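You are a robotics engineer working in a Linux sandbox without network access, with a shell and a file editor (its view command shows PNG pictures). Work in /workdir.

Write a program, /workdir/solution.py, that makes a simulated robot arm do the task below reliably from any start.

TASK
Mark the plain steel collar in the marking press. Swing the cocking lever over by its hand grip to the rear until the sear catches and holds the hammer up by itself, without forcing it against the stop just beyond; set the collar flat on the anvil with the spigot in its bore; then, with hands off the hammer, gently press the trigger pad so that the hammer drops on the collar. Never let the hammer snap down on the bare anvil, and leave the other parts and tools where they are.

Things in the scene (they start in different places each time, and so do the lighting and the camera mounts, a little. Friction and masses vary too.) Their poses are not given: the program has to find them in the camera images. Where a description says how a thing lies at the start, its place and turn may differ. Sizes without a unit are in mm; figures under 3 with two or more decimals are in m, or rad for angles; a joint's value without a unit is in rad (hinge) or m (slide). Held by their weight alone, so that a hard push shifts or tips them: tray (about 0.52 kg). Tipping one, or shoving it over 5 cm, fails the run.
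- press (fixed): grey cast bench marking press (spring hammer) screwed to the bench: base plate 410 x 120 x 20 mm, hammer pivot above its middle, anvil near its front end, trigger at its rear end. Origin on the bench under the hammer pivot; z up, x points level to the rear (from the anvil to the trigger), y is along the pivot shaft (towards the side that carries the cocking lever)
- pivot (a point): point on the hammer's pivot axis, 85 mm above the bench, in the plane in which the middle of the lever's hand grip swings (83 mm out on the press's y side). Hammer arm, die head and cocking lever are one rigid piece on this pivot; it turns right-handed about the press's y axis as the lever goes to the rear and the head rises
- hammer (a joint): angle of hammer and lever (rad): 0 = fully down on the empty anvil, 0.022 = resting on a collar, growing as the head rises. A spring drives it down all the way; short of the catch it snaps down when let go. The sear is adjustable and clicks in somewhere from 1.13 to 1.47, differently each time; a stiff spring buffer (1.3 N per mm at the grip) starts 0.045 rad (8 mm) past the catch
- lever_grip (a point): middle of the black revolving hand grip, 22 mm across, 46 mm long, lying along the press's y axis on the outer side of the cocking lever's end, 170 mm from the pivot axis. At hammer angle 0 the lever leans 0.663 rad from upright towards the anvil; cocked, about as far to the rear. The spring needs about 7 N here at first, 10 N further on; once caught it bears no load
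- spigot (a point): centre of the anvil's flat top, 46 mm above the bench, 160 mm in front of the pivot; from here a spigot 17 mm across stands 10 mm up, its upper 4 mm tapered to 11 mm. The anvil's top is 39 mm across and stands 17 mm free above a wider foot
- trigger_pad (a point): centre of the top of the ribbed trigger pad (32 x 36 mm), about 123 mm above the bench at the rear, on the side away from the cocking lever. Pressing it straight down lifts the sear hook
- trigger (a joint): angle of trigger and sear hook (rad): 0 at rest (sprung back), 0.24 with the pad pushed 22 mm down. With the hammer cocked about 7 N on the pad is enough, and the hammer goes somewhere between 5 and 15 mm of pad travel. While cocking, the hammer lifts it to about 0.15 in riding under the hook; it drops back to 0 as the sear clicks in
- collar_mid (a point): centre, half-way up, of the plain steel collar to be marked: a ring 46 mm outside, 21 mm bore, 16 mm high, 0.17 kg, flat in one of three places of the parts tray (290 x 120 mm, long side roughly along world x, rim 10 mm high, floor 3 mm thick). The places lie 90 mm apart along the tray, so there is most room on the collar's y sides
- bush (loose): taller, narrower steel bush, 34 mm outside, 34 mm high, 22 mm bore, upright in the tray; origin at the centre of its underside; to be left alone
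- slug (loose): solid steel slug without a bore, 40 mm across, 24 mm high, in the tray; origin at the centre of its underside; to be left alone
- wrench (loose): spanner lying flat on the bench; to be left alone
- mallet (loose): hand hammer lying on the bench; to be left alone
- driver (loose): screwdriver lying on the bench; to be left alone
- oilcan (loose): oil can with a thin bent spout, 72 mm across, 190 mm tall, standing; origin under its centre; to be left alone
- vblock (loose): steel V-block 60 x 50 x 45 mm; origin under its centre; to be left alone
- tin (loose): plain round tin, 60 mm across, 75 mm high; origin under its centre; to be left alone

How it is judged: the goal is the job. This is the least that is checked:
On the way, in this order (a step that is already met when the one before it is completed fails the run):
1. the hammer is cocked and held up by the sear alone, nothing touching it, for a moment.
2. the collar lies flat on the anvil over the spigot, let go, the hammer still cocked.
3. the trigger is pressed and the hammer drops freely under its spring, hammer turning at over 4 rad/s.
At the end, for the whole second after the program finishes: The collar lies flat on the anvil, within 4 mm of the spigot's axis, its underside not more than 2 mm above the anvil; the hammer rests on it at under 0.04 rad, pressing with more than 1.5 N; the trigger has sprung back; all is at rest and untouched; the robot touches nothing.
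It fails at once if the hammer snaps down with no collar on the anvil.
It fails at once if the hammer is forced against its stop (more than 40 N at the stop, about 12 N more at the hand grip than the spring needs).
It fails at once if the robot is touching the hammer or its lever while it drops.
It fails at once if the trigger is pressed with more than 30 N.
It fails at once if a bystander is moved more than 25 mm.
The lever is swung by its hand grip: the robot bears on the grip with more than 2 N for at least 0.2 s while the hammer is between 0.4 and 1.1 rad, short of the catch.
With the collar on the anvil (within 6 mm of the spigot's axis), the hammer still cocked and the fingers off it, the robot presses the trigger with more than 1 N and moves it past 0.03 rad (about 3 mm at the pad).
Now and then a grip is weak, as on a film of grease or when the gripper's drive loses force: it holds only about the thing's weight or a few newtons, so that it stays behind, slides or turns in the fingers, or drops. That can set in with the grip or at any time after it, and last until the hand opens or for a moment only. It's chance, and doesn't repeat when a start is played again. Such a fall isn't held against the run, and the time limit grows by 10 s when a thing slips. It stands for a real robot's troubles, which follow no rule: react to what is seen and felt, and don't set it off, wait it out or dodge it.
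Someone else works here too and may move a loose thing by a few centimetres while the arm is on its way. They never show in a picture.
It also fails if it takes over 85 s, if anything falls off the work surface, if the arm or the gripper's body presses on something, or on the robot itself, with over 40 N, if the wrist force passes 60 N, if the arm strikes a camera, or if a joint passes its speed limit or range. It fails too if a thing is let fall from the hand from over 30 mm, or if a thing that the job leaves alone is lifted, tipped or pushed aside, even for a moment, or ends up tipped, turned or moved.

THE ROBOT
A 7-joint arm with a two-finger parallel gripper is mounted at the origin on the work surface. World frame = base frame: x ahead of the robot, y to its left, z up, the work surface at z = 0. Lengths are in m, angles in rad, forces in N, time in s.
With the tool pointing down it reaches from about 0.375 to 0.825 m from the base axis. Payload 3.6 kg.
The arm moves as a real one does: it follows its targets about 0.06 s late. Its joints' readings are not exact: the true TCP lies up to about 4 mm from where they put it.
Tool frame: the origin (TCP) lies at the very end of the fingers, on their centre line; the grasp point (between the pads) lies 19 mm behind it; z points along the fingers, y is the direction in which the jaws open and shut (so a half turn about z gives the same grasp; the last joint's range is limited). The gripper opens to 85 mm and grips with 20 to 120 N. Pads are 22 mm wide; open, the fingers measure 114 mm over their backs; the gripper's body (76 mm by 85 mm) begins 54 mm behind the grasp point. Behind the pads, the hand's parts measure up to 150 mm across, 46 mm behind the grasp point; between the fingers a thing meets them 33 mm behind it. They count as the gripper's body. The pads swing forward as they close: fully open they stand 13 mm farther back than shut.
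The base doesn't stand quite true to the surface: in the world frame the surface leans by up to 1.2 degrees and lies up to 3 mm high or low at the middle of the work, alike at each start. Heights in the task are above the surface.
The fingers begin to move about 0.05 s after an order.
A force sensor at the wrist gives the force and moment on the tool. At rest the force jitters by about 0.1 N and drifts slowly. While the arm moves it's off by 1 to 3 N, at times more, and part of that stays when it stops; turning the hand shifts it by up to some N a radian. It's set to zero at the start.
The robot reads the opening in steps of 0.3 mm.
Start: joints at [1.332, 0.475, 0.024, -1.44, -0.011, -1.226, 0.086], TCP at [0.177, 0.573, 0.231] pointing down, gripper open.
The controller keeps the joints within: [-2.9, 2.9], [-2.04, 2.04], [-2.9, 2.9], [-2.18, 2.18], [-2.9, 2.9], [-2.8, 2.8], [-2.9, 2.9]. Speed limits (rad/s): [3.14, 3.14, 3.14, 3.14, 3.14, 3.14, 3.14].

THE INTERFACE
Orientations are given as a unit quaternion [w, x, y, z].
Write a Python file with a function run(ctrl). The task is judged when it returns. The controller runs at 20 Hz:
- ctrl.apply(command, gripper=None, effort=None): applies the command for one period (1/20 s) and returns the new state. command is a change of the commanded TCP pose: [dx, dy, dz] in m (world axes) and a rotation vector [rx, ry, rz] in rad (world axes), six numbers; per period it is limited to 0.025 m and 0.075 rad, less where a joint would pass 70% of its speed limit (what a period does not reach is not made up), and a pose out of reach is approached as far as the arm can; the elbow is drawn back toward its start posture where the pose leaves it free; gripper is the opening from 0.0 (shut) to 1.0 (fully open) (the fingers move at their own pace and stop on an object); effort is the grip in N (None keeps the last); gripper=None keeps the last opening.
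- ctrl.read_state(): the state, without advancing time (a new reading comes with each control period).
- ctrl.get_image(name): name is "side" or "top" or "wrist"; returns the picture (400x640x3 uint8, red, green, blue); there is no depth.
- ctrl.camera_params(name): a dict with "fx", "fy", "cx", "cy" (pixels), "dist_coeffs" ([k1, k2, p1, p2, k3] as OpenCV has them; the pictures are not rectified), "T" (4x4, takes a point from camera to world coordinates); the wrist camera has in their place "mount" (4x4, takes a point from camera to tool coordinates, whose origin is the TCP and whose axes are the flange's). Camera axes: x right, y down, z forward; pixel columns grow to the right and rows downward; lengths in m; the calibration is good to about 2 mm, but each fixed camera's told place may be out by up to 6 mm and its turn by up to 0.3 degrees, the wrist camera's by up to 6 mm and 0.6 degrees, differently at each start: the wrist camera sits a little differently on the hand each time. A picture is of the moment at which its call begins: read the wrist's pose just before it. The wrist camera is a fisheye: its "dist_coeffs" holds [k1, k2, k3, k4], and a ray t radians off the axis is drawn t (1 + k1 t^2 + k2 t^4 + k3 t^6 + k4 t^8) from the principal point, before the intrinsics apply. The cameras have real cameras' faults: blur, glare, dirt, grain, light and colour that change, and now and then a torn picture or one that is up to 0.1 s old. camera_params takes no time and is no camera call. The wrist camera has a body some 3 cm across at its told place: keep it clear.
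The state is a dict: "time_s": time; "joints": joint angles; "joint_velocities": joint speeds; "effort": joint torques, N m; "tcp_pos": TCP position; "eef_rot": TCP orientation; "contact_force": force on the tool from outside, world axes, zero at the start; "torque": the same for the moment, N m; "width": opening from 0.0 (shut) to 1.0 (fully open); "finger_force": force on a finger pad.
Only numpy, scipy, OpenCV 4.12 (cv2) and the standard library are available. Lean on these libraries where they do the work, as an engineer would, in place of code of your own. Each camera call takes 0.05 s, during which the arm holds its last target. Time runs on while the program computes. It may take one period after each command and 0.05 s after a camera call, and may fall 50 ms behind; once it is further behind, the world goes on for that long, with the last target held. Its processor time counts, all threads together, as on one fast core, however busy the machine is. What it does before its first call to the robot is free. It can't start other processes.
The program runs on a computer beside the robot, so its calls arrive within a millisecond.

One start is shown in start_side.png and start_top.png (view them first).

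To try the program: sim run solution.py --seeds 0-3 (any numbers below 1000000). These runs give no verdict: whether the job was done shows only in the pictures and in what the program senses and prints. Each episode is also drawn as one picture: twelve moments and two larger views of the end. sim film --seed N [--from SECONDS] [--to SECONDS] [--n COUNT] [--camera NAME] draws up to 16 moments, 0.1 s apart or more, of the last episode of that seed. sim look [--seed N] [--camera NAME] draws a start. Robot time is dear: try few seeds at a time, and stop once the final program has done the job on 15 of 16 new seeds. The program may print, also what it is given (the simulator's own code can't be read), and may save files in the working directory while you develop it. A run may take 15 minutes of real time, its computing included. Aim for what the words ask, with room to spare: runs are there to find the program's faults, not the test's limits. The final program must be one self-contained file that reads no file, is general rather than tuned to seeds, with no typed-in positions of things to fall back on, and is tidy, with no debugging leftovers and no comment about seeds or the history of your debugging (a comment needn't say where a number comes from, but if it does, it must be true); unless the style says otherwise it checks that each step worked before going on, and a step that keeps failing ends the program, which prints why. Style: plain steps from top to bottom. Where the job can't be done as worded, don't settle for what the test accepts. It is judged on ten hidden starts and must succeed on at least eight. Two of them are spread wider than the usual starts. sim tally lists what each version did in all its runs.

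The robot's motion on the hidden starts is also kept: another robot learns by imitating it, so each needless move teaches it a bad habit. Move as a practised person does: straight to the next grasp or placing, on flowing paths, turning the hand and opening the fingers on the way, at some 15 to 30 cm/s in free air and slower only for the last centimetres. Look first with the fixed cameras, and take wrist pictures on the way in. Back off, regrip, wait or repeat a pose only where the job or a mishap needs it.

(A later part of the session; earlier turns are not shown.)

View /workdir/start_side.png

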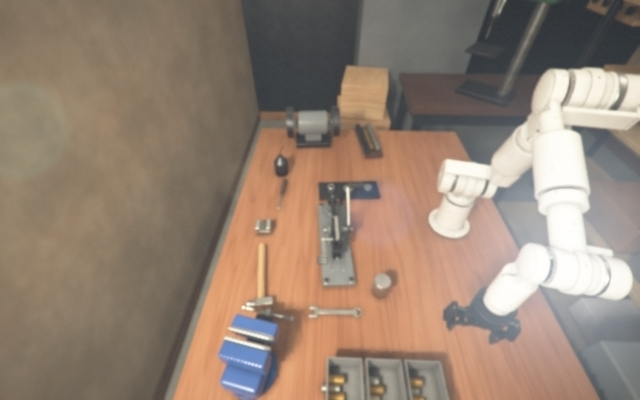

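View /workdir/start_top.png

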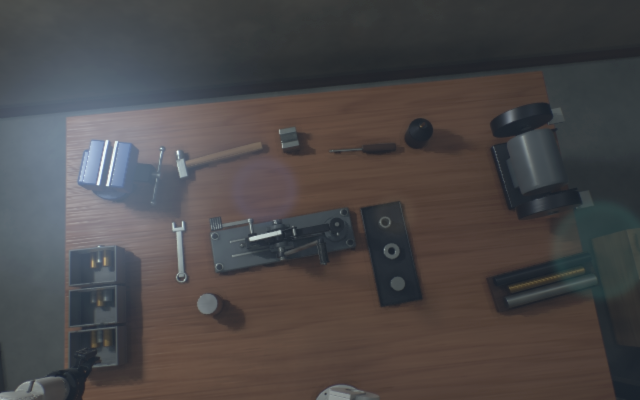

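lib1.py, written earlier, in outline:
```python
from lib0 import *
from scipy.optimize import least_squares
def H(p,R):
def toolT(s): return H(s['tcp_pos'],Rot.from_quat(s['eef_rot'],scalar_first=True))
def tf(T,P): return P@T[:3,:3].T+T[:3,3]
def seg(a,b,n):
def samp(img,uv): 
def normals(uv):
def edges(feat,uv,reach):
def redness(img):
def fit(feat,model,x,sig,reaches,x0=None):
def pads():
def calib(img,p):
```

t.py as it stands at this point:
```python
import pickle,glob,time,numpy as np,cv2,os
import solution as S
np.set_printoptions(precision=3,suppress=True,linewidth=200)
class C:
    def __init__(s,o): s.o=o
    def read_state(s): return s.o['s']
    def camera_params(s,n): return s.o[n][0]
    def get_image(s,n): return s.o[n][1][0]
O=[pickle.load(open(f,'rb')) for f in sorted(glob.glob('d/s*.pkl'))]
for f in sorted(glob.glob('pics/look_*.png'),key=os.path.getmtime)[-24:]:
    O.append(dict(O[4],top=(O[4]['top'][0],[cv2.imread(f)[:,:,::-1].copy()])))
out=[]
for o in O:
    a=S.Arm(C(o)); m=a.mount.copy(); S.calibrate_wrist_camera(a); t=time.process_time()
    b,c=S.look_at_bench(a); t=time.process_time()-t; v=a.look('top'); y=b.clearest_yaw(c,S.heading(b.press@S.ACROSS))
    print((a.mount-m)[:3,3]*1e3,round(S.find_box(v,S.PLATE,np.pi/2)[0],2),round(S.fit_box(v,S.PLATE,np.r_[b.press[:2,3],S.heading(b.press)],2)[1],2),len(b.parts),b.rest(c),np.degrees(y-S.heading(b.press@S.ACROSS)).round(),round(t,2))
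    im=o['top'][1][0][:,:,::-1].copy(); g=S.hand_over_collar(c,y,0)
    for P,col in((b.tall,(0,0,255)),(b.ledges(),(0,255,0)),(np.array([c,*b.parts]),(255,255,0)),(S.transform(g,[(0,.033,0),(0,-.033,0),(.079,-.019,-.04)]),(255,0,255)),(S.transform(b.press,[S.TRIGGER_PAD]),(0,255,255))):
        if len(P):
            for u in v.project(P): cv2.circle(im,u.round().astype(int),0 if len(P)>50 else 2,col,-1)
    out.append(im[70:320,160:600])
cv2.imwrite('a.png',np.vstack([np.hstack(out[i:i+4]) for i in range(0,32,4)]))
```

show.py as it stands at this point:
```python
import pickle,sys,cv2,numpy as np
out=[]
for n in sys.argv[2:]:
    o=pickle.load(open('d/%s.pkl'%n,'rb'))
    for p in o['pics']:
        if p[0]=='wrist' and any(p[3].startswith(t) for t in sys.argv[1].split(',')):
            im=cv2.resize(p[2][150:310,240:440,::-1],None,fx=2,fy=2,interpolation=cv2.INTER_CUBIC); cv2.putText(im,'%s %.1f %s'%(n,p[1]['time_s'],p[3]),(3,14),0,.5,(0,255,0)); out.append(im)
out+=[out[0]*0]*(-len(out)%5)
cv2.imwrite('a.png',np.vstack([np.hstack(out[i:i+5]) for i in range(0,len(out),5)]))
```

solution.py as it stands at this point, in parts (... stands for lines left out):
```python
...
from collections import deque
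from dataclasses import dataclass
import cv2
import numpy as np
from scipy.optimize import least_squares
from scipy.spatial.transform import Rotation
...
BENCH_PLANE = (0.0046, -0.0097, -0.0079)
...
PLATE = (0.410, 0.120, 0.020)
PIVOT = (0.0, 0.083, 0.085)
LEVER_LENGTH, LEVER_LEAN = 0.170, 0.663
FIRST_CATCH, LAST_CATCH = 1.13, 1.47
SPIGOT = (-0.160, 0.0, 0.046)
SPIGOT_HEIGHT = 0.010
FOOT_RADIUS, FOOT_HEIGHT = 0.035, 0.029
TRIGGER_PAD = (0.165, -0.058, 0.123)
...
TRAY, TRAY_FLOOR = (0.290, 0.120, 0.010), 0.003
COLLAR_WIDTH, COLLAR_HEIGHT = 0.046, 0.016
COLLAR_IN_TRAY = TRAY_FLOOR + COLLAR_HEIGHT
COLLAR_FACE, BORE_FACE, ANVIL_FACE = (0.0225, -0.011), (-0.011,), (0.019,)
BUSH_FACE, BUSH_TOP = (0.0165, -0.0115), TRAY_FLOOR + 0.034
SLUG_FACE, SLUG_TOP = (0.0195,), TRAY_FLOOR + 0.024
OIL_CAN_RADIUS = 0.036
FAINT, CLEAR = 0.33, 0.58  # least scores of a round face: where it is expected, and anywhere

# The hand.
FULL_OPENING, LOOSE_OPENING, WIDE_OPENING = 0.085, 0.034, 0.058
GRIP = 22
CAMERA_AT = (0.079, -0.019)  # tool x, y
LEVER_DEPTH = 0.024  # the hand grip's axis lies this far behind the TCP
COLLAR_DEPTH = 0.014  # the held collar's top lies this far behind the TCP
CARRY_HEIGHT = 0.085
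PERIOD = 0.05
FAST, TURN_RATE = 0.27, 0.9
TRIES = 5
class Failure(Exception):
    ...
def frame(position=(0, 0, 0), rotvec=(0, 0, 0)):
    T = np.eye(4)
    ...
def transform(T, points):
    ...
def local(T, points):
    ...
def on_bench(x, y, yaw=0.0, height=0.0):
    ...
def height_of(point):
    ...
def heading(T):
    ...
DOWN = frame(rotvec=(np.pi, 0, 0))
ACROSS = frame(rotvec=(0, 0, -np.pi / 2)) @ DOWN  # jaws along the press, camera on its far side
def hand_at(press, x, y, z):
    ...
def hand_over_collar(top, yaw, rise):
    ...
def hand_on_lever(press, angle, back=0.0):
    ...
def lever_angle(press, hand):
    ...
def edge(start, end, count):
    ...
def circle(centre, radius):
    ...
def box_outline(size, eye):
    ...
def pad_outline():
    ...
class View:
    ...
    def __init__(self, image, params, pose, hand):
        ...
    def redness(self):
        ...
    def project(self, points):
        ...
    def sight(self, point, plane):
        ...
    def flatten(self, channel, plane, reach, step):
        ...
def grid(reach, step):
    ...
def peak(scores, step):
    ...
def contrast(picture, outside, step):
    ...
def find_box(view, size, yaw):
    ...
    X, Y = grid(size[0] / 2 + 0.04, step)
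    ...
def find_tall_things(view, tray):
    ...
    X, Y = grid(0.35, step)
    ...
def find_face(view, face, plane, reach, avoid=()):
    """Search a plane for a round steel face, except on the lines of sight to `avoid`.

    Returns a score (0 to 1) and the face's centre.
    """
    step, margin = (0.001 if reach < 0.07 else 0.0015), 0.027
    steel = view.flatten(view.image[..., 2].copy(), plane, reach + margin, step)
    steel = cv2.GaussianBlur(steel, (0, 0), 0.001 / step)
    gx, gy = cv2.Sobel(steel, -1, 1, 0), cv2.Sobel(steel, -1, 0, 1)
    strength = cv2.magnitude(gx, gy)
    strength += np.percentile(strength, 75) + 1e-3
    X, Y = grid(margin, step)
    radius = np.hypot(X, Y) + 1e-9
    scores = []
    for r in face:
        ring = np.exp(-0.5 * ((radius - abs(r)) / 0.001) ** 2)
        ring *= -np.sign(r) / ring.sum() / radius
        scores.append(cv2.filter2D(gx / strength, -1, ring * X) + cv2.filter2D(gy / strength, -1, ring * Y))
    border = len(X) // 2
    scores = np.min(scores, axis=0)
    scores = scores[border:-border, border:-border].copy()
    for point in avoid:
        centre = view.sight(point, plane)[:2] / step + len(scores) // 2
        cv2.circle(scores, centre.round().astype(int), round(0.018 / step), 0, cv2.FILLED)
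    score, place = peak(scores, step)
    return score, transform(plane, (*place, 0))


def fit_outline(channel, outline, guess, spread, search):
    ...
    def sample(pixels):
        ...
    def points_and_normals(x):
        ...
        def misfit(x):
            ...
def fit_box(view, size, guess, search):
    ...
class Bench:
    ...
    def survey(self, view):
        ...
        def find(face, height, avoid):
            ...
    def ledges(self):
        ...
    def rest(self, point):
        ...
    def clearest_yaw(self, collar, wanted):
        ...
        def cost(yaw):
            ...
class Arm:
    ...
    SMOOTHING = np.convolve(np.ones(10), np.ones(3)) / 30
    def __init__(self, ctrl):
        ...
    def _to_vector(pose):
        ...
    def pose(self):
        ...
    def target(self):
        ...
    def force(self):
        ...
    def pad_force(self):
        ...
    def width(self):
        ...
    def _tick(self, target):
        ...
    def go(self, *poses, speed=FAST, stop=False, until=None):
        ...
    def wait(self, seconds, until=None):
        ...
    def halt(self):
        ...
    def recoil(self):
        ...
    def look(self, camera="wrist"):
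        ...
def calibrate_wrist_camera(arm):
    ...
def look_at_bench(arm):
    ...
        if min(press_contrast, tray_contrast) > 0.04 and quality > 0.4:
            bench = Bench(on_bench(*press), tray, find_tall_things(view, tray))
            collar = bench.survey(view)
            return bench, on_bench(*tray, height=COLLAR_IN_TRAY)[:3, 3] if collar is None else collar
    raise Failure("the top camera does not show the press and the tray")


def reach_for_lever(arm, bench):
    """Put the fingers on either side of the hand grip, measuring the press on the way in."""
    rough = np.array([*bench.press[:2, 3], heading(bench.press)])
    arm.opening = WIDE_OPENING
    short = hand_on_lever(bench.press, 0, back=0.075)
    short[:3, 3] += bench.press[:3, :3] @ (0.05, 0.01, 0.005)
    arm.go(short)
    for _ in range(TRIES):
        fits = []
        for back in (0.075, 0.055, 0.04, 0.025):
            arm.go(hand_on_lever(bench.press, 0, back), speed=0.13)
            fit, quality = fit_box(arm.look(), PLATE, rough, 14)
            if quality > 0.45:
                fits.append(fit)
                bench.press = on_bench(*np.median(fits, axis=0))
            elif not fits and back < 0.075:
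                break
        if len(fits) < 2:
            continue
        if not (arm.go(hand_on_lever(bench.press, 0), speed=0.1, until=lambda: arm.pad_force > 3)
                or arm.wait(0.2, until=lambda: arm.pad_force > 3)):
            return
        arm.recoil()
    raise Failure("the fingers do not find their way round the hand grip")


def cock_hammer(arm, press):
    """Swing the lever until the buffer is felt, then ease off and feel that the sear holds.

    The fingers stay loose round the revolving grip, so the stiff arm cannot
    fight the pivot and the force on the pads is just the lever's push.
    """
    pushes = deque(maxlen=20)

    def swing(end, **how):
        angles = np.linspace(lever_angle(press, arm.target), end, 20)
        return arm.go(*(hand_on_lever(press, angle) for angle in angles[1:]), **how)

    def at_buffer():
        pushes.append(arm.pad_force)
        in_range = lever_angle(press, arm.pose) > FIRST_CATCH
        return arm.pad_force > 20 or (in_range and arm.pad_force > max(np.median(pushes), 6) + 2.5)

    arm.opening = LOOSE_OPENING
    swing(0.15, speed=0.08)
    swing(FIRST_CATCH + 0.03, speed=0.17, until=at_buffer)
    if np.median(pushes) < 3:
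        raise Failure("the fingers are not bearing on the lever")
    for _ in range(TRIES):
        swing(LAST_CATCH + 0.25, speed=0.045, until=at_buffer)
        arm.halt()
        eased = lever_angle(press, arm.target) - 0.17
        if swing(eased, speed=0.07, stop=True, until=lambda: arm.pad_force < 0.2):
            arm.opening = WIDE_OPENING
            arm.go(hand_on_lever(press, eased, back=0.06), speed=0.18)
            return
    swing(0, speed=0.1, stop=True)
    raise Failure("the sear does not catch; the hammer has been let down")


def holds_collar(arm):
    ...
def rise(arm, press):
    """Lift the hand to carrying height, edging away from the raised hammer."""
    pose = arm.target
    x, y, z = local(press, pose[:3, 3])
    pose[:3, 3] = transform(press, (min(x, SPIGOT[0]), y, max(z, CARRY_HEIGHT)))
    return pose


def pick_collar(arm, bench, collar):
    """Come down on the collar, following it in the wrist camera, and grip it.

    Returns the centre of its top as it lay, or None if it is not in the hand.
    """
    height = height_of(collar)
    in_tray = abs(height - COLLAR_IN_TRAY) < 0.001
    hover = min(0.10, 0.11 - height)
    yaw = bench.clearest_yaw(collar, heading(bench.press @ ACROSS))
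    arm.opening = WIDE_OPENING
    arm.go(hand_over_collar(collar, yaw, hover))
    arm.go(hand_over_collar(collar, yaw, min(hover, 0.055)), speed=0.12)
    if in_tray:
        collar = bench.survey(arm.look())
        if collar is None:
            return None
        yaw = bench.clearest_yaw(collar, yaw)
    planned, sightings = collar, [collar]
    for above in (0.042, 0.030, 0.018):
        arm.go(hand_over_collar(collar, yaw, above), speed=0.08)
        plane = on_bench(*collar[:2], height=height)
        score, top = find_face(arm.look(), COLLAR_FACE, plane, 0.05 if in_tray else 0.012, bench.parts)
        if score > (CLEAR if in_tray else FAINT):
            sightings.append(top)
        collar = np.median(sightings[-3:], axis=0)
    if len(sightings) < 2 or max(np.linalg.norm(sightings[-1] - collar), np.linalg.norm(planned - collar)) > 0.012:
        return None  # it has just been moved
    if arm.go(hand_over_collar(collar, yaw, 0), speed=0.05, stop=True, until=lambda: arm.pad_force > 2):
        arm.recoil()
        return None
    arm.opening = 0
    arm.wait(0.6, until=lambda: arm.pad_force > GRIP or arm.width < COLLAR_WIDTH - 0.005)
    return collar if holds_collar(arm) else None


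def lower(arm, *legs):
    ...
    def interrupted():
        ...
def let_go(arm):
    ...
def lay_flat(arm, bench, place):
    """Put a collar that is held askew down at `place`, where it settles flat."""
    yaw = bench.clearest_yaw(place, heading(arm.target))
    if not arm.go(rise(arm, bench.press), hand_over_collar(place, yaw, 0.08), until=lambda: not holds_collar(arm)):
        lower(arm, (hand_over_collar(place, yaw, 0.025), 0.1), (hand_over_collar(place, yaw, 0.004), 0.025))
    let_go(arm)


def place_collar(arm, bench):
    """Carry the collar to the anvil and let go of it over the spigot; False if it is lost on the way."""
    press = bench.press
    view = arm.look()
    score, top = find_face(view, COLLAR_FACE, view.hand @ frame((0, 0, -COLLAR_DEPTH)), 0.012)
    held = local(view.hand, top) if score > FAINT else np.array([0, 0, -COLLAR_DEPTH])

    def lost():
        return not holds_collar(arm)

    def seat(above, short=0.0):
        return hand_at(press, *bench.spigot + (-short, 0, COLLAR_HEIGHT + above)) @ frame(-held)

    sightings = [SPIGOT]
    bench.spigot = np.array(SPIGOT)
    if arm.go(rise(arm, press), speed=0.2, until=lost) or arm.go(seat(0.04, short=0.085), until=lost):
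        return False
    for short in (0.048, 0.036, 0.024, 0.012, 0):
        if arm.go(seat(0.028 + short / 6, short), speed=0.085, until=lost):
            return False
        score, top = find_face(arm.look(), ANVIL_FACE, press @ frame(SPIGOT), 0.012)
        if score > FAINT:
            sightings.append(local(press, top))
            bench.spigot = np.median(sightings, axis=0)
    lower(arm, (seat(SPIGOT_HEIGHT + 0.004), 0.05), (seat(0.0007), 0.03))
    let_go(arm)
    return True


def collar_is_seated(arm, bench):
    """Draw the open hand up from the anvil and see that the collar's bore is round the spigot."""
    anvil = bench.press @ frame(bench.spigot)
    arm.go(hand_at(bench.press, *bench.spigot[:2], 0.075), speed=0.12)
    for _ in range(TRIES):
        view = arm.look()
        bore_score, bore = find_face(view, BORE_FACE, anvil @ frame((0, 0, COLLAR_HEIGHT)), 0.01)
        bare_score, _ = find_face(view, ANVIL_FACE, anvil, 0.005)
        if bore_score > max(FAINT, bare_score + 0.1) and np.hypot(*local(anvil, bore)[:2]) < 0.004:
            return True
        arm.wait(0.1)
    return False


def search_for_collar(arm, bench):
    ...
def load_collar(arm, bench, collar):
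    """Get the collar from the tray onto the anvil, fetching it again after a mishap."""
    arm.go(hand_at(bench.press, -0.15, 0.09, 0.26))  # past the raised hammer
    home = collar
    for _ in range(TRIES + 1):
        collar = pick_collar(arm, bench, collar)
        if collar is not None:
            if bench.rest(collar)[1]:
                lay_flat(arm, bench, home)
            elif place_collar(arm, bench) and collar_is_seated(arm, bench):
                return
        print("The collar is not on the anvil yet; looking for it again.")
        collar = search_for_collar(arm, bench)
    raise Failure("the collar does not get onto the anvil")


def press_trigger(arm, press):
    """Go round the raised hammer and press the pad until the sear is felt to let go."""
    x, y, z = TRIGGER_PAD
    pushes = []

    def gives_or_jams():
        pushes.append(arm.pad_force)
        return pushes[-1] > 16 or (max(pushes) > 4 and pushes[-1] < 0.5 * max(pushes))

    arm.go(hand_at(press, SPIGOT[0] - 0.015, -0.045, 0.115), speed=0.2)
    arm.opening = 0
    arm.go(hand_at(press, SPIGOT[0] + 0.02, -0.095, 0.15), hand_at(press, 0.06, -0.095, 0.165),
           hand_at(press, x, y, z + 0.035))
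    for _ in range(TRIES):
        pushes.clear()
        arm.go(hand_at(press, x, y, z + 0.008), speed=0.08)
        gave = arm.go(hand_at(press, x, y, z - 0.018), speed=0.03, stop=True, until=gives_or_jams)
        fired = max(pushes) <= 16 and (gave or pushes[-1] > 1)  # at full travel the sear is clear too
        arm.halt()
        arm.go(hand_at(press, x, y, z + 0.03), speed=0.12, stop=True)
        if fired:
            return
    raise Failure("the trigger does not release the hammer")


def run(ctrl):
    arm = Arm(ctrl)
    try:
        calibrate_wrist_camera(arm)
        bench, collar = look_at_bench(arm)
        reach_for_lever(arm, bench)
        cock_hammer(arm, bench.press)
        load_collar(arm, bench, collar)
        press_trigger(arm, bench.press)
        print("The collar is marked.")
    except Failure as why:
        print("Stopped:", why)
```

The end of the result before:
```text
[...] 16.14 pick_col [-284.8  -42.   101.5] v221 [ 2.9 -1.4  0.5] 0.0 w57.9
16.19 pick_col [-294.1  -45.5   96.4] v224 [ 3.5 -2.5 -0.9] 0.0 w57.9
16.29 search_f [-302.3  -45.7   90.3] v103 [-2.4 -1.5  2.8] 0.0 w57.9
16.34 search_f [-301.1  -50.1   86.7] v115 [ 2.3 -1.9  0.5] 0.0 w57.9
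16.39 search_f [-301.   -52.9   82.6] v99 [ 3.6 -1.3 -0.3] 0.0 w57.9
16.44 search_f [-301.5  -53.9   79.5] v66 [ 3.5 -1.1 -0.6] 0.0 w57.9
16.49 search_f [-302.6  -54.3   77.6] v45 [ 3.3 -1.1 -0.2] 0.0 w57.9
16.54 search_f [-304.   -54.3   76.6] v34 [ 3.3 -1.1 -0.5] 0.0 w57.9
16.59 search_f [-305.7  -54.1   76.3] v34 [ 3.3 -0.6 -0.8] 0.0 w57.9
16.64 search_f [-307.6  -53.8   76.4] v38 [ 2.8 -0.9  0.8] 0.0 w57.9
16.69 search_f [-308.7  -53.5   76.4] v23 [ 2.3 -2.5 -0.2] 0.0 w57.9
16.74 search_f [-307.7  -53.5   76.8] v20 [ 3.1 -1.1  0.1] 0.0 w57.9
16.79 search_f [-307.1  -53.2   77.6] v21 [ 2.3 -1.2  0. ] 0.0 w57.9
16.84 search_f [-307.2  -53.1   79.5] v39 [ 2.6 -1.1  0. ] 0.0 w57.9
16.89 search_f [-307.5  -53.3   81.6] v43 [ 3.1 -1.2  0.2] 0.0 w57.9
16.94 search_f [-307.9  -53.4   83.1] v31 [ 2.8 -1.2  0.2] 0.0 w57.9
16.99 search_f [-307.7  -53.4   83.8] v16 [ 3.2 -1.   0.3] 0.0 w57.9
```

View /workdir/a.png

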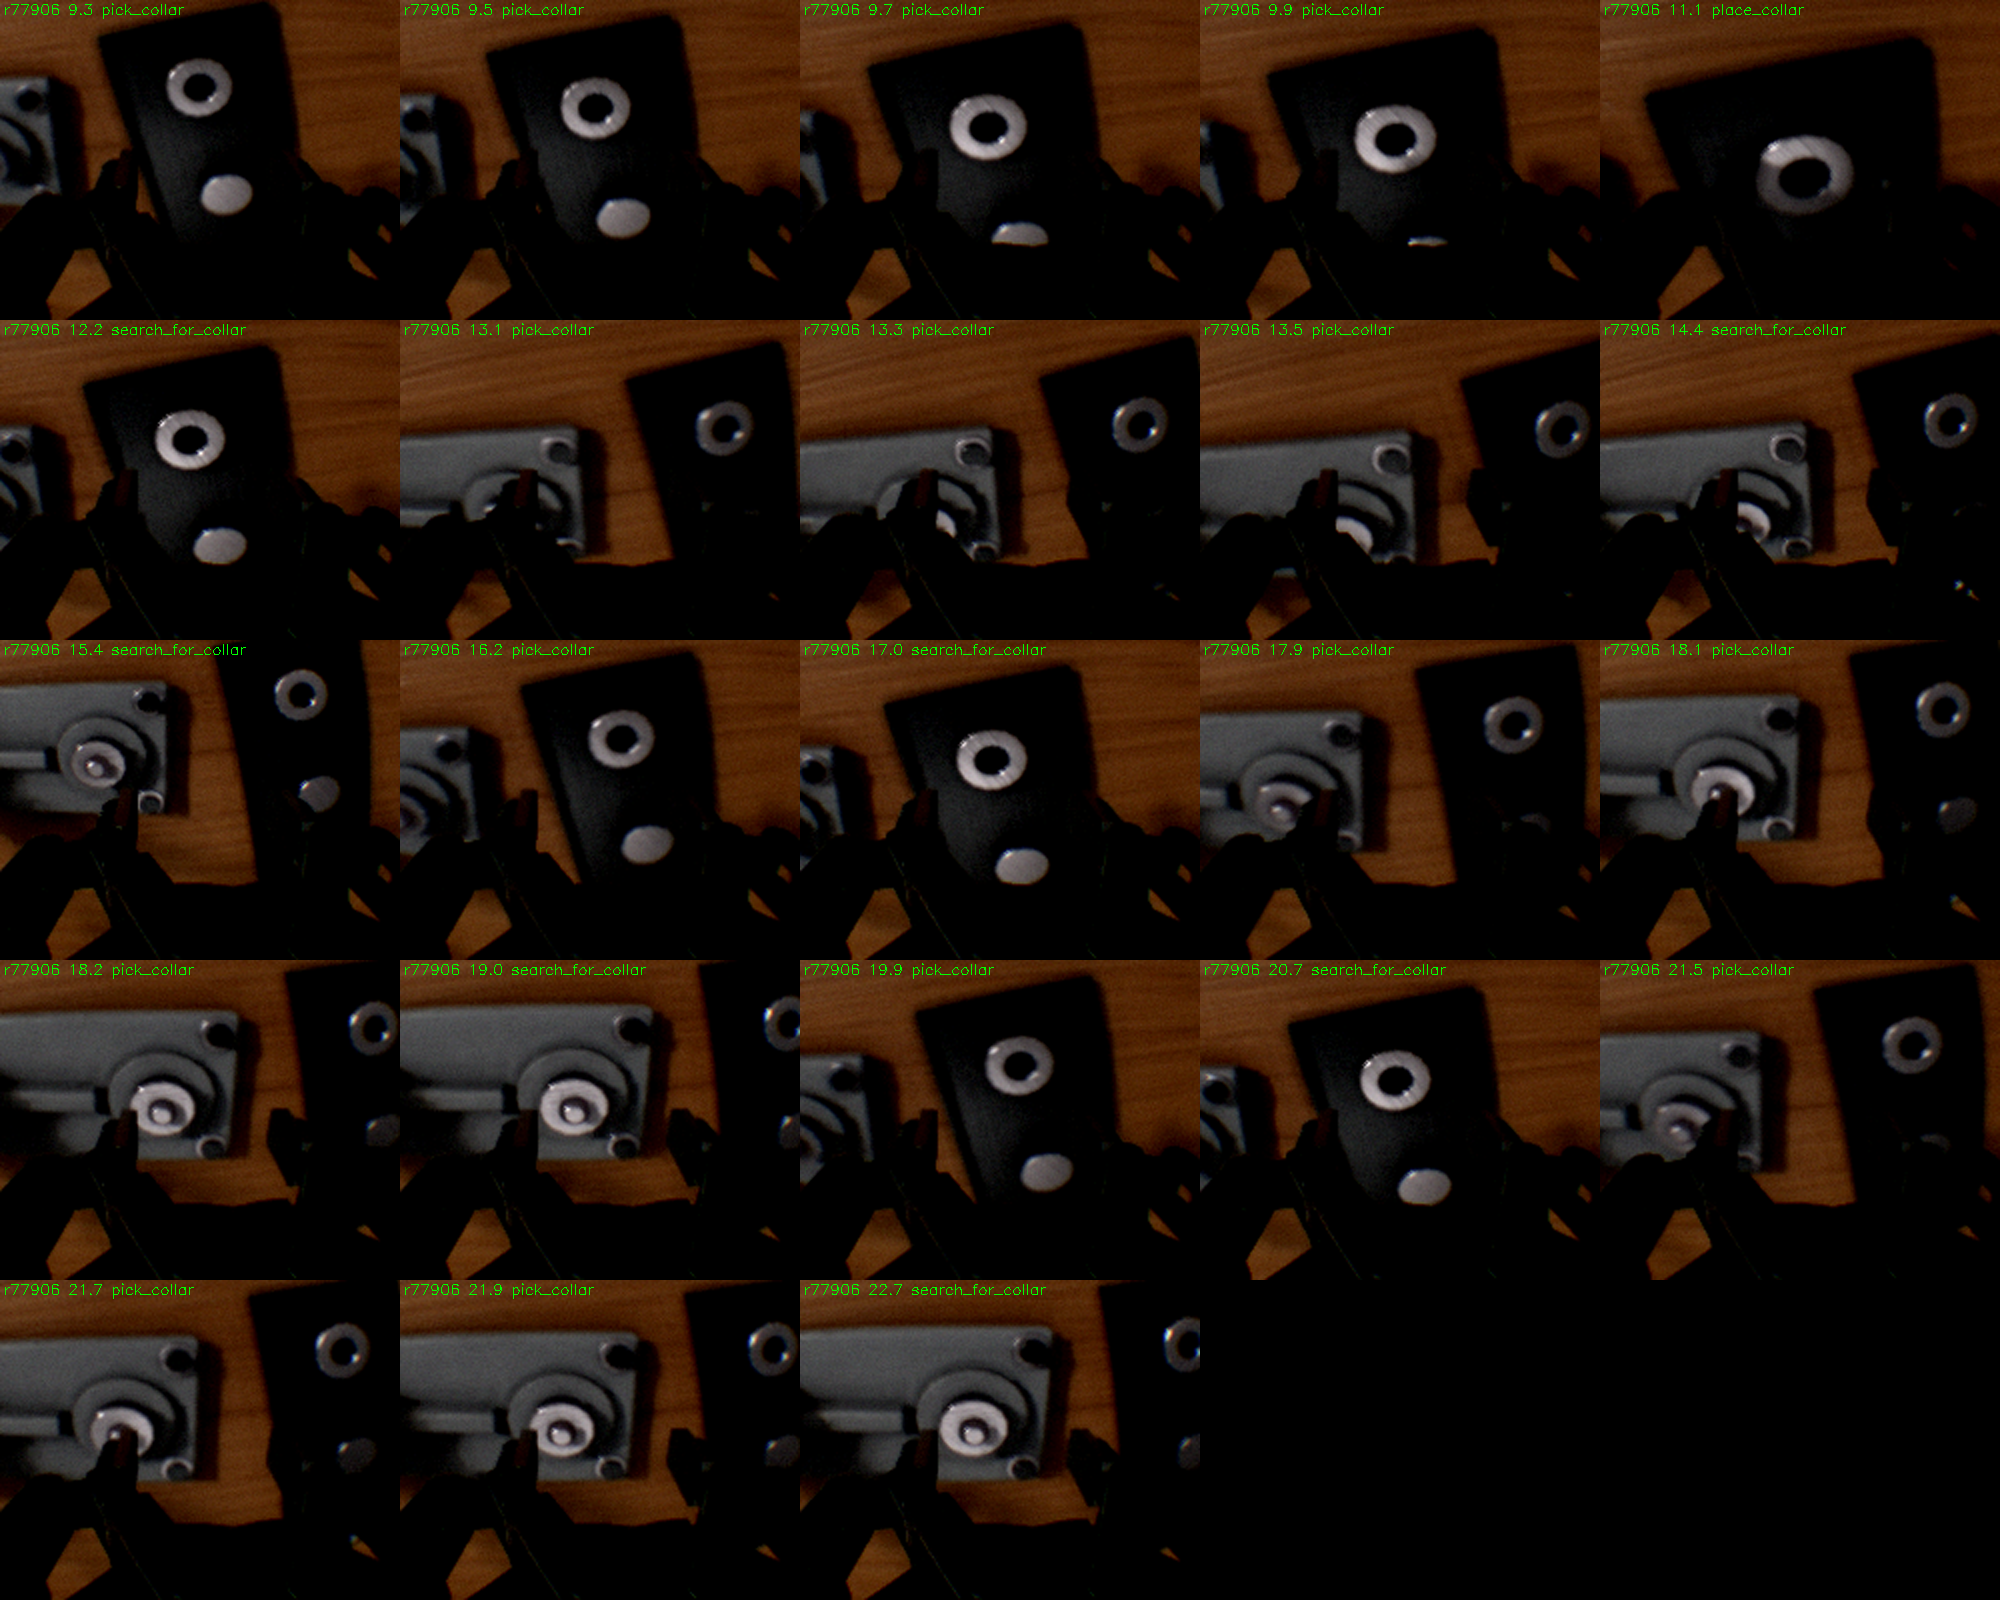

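```bash
cd /workdir; python3 - <<'E'
s=open('solution.py').read()
s=s.replace("""    strength += np.percentile(strength, 75) + 1e-3
""","""    strength = cv2.dilate(strength, np.ones((round(DIL / step),) * 2)) + np.percentile(strength, PCT) + 1e-3
""")
open('solution.py','w').write(s)
E
cat > t.py <<'E'
import pickle,cv2,numpy as np,solution as S,glob
from lib1 import toolT
np.set_printoptions(precision=2,suppress=True,linewidth=220)
O=[pickle.load(open(f,'rb')) for f in glob.glob('d/r*.pkl')]
for S.DIL,S.PCT in((.001,75),(.005,50),(.007,50),(.007,75)):
  R={}
  def add(k,v): R.setdefault(k,[]).append(v)
  for o in O:
    first=True
    for w in o['pics']:
        T=toolT(w[1]); V=S.View(w[2],o['cams'][w[0]],T@o['mount'] if w[0]=='wrist' else o['cams']['top']['T'],T)
        if w[0]=='top':
            tray=S.find_box(V,S.TRAY,0)[1]; pl=S.on_bench(*tray,height=.019); s,c=S.find_face(V,S.COLLAR_FACE,pl,.14); add('top collar',s); add('top other',S.find_face(V,S.COLLAR_FACE,pl,.14,[c])[0])
        if w[3]=='pick_collar' and np.linalg.norm(T[:2,3]-c[:2])<.04 and T[2,3]>.02:
            s,q=S.find_face(V,S.COLLAR_FACE,pl,.14); add('collar',s); add('other',S.find_face(V,S.COLLAR_FACE,pl,.14,[q])[0])
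            pb=S.on_bench(*q[:2],height=.037); add('bush on collar',S.find_face(V,S.BUSH_FACE,S.on_bench(*S.transform(pb,V.sight(q,pb))[:2],height=.037),.01)[0])
        an=o['press']@S.frame(S.SPIGOT) 
        if w[3]=='place_collar':
            if first: add('held',S.find_face(V,S.COLLAR_FACE,T@S.frame((0,0,-.014)),.012)[0]); first=False
            else: add('anvil',S.find_face(V,S.ANVIL_FACE,an,.012)[0]); add('bore on bare',S.find_face(V,S.BORE_FACE,an@S.frame((0,0,.016)),.006)[0])
        if w[3] in('collar_is_seated','go'):
            add('bore',S.find_face(V,S.BORE_FACE,an@S.frame((0,0,.016)),.01)[0]); add('anvil on seated',S.find_face(V,S.ANVIL_FACE,an,.007)[0])
  print(S.DIL,S.PCT)
  for k,v in R.items(): print('   %-16s'%k,len(v),np.percentile(v,[0,15,50,85,100]))
E
python3 t.py
```

```text
0.001 75
   top collar       8 [0.82 0.85 0.9  0.91 0.92]
   top other        8 [0.31 0.32 0.37 0.44 0.45]
   collar           34 [0.84 0.86 0.9  0.93 0.96]
   other            34 [0.24 0.3  0.39 0.5  0.54]
   bush on collar   34 [0.35 0.4  0.48 0.55 0.62]
   held             8 [0.5  0.55 0.67 0.7  0.74]
   anvil            31 [0.21 0.32 0.43 0.52 0.57]
   bore on bare     31 [0.01 0.2  0.3  0.37 0.43]
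   bore             9 [0.5  0.52 0.54 0.58 0.67]
   anvil on seated  9 [0.03 0.1  0.17 0.19 0.2 ]
0.005 50
   top collar       8 [0.75 0.75 0.8  0.81 0.82]
   top other        8 [0.25 0.26 0.29 0.32 0.33]
   collar           34 [0.67 0.74 0.78 0.8  0.83]
   other            34 [0.2  0.23 0.28 0.41 0.5 ]
   bush on collar   34 [0.3  0.33 0.35 0.4  0.45]
   held             8 [0.47 0.53 0.63 0.64 0.68]
   anvil            31 [0.2  0.33 0.43 0.54 0.58]
   bore on bare     31 [0.05 0.21 0.3  0.4  0.47]
   bore             9 [0.48 0.49 0.52 0.58 0.65]
   anvil on seated  9 [0.07 0.13 0.19 0.22 0.22]
0.007 50
   top collar       8 [0.71 0.73 0.77 0.78 0.8 ]
   top other        8 [0.22 0.23 0.25 0.29 0.29]
   collar           34 [0.64 0.71 0.75 0.78 0.8 ]
   other            34 [0.19 0.22 0.26 0.37 0.45]
   bush on collar   34 [0.3  0.31 0.34 0.37 0.41]
   held             8 [0.45 0.51 0.61 0.62 0.66]
   anvil            31 [0.19 0.32 0.41 0.52 0.56]
   bore on bare     31 [0.05 0.19 0.28 0.37 0.44]
   bore             9 [0.47 0.48 0.51 0.56 0.64]
   anvil on seated  9 [0.07 0.12 0.18 0.2  0.21]
0.007 75
   top collar       8 [0.69 0.7  0.75 0.76 0.77]
   top other        8 [0.19 0.21 0.23 0.27 0.28]
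   collar           34 [0.62 0.68 0.73 0.75 0.77]
   other            34 [0.17 0.21 0.24 0.35 0.38]
   bush on collar   34 [0.28 0.28 0.31 0.34 0.38]
   held             8 [0.39 0.42 0.52 0.55 0.56]
   anvil            31 [0.16 0.27 0.35 0.44 0.48]
   bore on bare     31 [0.02 0.16 0.23 0.29 0.35]
   bore             9 [0.4  0.41 0.43 0.47 0.55]
   anvil on seated  9 [0.05 0.1  0.15 0.16 0.17]
```

```bash
cd /workdir; python3 - <<'E'
s=open('solution.py').read()
s=s.replace("DIL","0.007").replace("np.percentile(strength, PCT)","np.median(strength)").replace("FAINT, CLEAR = 0.33, 0.58","FAINT, CLEAR = 0.3, 0.53")
open('solution.py','w').write(s)
E
cat > an.py <<'E'
import pickle,cv2,numpy as np,solution as S,glob,sys
from lib1 import toolT
np.set_printoptions(precision=1,suppress=True,linewidth=220)
for n in sys.argv[1:]:
    o=pickle.load(open('d/%s.pkl'%n,'rb')); print(n); an=o['press']@S.frame(S.SPIGOT); first=True
    for w in o['pics']:
        if w[0]!='wrist': continue
        T=toolT(w[1]); V=S.View(w[2],o['cams'][w[0]],T@o['mount'],T)
        if w[3]=='reach_for_lever':
            f,q=S.fit_box(V,S.PLATE,np.r_[o['press'][:2,3],S.heading(o['press'])],14); print('  plate',(f-np.r_[o['press'][:2,3],S.heading(o['press'])])*1e3,round(q,2),end='')
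        if w[3]=='place_collar':
            if first: s,p=S.find_face(V,S.COLLAR_FACE,T@S.frame((0,0,-.014)),.012); print('\n  held',round(s,2),S.local(T,p)*1e3); first=False
            else: s,p=S.find_face(V,S.ANVIL_FACE,an,.012); print('  anvil',(S.local(an,T[:3,3])*1e3).round(),round(s,2),S.local(an,p)[:2]*1e3)
        if w[3]=='collar_is_seated': s,p=S.find_face(V,S.BORE_FACE,an@S.frame((0,0,.016)),.01); print('  bore',round(s,2),S.local(an,p)[:2]*1e3)
    L=[l for l in o['log'] if l['tag']=='place_collar']; F=np.array([l['contact_force'] for l in L[-24:]]); print('  final',S.local(an,L[-1]['tcp_pos'])*1e3,'dF',np.abs(F-np.median(F,0)).max(0))
    L=[l for l in o['log'] if l['tag']=='press_trigger' and l['finger_force']>0]
    if L: print('  trig',S.local(o['press'],L[0]['tcp_pos'])*1e3,np.array([2*l['finger_force'] for l in L]))
    L=[2*l['finger_force'] for l in o['log'] if l['tag']=='cock_hammer']; print('  cock',np.array(L[-42:]))
E
python3 an.py r85319 r68056 r79545 r69152 r73746; python3 show.py place,collar r85319 r68056 r79545 r69152 r73746
```

View /workdir/a.png

```text
r85319
  plate [-0.   0.  -0.4] 0.78  plate [-0.   0.   0.1] 0.8  plate [-0.   0.5  1. ] 0.81  plate [ 0.3 -2.2  3.7] 0.84
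  held 0.61 [ -6.6  -1.  -14. ]
  anvil [-75. -13.  43.] 0.46 [1.5 0.9]
  anvil [-61. -10.  41.] 0.48 [1.4 0.9]
  anvil [-51.  -9.  39.] 0.41 [1.1 0.4]
  anvil [-36.  -8.  37.] 0.36 [0.9 0.9]
  anvil [-26.  -8.  35.] 0.29 [1.1 0.5]
  bore 0.53 [ 2.4 -1.3]
  final [ 1.8 -7.2  3.1] dF [1.  1.8 1.6]
  trig [166.3 -60.7 122.2] [8.  7.9 8.  7.5 7.  0.9 2.3 2.5 2.6 2.6 2.5 2.2 1.9]
  cock [11.4 11.4 11.5 11.5 11.1 10.8 10.5 10.4 10.4 10.3 10.1  9.9  9.6  9.3  8.8 10.  10.  10.  12.4 14.3 16.  16.  16.2 15.4 14.8 13.8 12.3  9.8  9.5  9.5  9.5  4.9  5.3  0.4  0.   0.   0.   0.   0.   0.   0.   0. ]
r68056
  plate [ 0.2 -0.1 -2.1] 0.9  plate [-0.2  0.2  2.5] 0.87  plate [-0.1 -0.1  1.4] 0.91  plate [ 0.2  0.1 -0.5] 0.9
  held 0.62 [ -1.2  -0.6 -14. ]
  anvil [-73.  -2.  41.] 0.51 [4.  1.8]
  anvil [-67.   0.  40.] 0.53 [4.2 1.8]
  anvil [-52.  -1.  38.] 0.54 [4.1 1.6]
  anvil [-35.  -1.  36.] 0.41 [4.  1.2]
  anvil [-22.  -1.  34.] 0.26 [3.7 1. ]
  bore 0.64 [4.  2.6]
  final [3.5 0.5 2.8] dF [0.9 1.  1.5]
  trig [164.6 -58.3 122.8] [8.4 8.4 8.6 8.3 8.2 7.7 7.3 4.2 2.3 2.5 2.7 2.6 2.5 2.4 2.1]
  cock [10.8 10.5 11.6 11.7 11.7 11.8 11.2 10.7 10.5 10.6 10.5 10.4 10.2  9.9  9.6  8.9 10.1 10.1 10.1 12.5 14.1 15.7 15.7 15.6 14.9 14.  12.8 10.7  9.5  9.5  9.7  4.7  5.1  5.2  0.   0.   0.   0.   0.   0.   0.   0. ]
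r79545
  plate [-0.2 -0.3 -0.6] 0.87  plate [ 2.6 -1.8  0. ] 0.85  plate [0.  0.7 3.4] 0.83  plate [-0.   0.3  0.1] 0.81
  held 0.59 [  0.1  -0.9 -14. ]
  anvil [-76.  -6.  43.] 0.44 [5.5 0.1]
  anvil [-59.  -1.  40.] 0.39 [ 5.4 -0. ]
  anvil [-49.  -1.  38.] 0.38 [5.1 0.1]
  anvil [-34.  -1.  37.] 0.26 [ 5. -1.]
  anvil [-26.   0.  35.] 0.19 [ 4.5 -0.8]
  bore 0.49 [ 4.2 -0.5]
  final [3.6 0.1 2.9] dF [0.6 1.3 1.5]
  trig [164.9 -58.5 122.9] [2.5 7.2 7.1 6.9 6.4 5.9 2.9 2.7 2.7 2.6 2.5 2.3 2. ]
  cock [11.2 11.3 11.4 11.5 11.2 10.9 10.7 10.5 10.5 10.4 10.2 10.   9.7  9.3  8.6 10.1 10.1 10.  12.5 14.2 15.7 15.9 16.  15.9 15.4 14.4 12.9 10.   9.6  9.5  9.5  3.2  4.5  2.   0.   0.   0.   0.   0.   0.   0.   0. ]
r69152
  plate [ 0.   0.2 -1.8] 0.76  plate [-0.  -0.3 -0.3] 0.7  plate [-0.2  2.9  5.1] 0.71  plate [ 0.1  0.1 -0.4] 0.7
  held 0.66 [  0.   -1.3 -14. ]
  anvil [-74.  -2.  42.] 0.52 [3.3 1.5]
  anvil [-67.  -1.  41.] 0.53 [3.3 1.4]
  anvil [-48.  -1.  41.] 0.54 [3.  1.3]
  anvil [-41.  -1.  38.] 0.47 [3.7 0.4]
  anvil [-23.   1.  35.] 0.36 [8.3 0.9]
  bore 0.49 [3.1 0.2]
  final [2.2 0.4 3.2] dF [0.5 1.3 2.1]
  trig [166.3 -58.  123.1] [0.3 7.4 7.5 7.2 6.9 6.4 4.4 2.  2.7 2.7 2.9 2.8 2.7 2.5 2.2]
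  cock [11.3 11.3 11.4 11.4 11.4 11.4 11.4 11.2 10.9 10.7 10.4 10.5 10.3 10.1  9.9  9.6  9.1  9.9 10.1 10.  10.2 13.5 15.  15.2 15.2 15.5 14.7 13.4 11.8  9.4  9.5  9.7  4.4  2.1  0.   0.   0.   0.   0.   0.   0.   0. ]
r73746
  plate [ 0.1  0.1 -0.8] 0.83  plate [ 3.  -1.9 -3. ] 0.8  plate [-0.1  0.4  0.7] 0.8  plate [-0.2 -0.2  1.1] 0.8
  held 0.62 [ -0.5  -1.4 -14. ]
  anvil [-78.  -5.  43.] 0.46 [3.  3.8]
  anvil [-61.  -3.  40.] 0.47 [2.8 3.3]
  anvil [-56.   1.  38.] 0.46 [2.9 3.4]
  anvil [-37.  -0.  37.] 0.4 [6.4 3.2]
  anvil [-29.   2.  35.] 0.28 [2.4 2.2]
  bore 0.51 [2.6 2.5]
  final [1.2 2.3 2.8] dF [0.5 1.2 2.4]
  trig [164.3 -58.5 122.8] [4.1 7.9 8.2 7.8 7.4 7.  6.6 0.5 2.9 2.5 2.7 2.5 2.5 2.2 1.9]
  cock [10.5 11.4 11.5 11.5 11.6 11.6 11.1 10.7 10.6 10.6 10.6 10.4 10.3 10.   9.8  9.4  9.8 10.2 10.1 10.1 13.3 14.8 15.  14.5 14.  13.5 12.6 10.3  9.4  9.6  9.7  4.1  3.7  2.8  0.   0.   0.   0.   0.   0.   0.   0. ]
```

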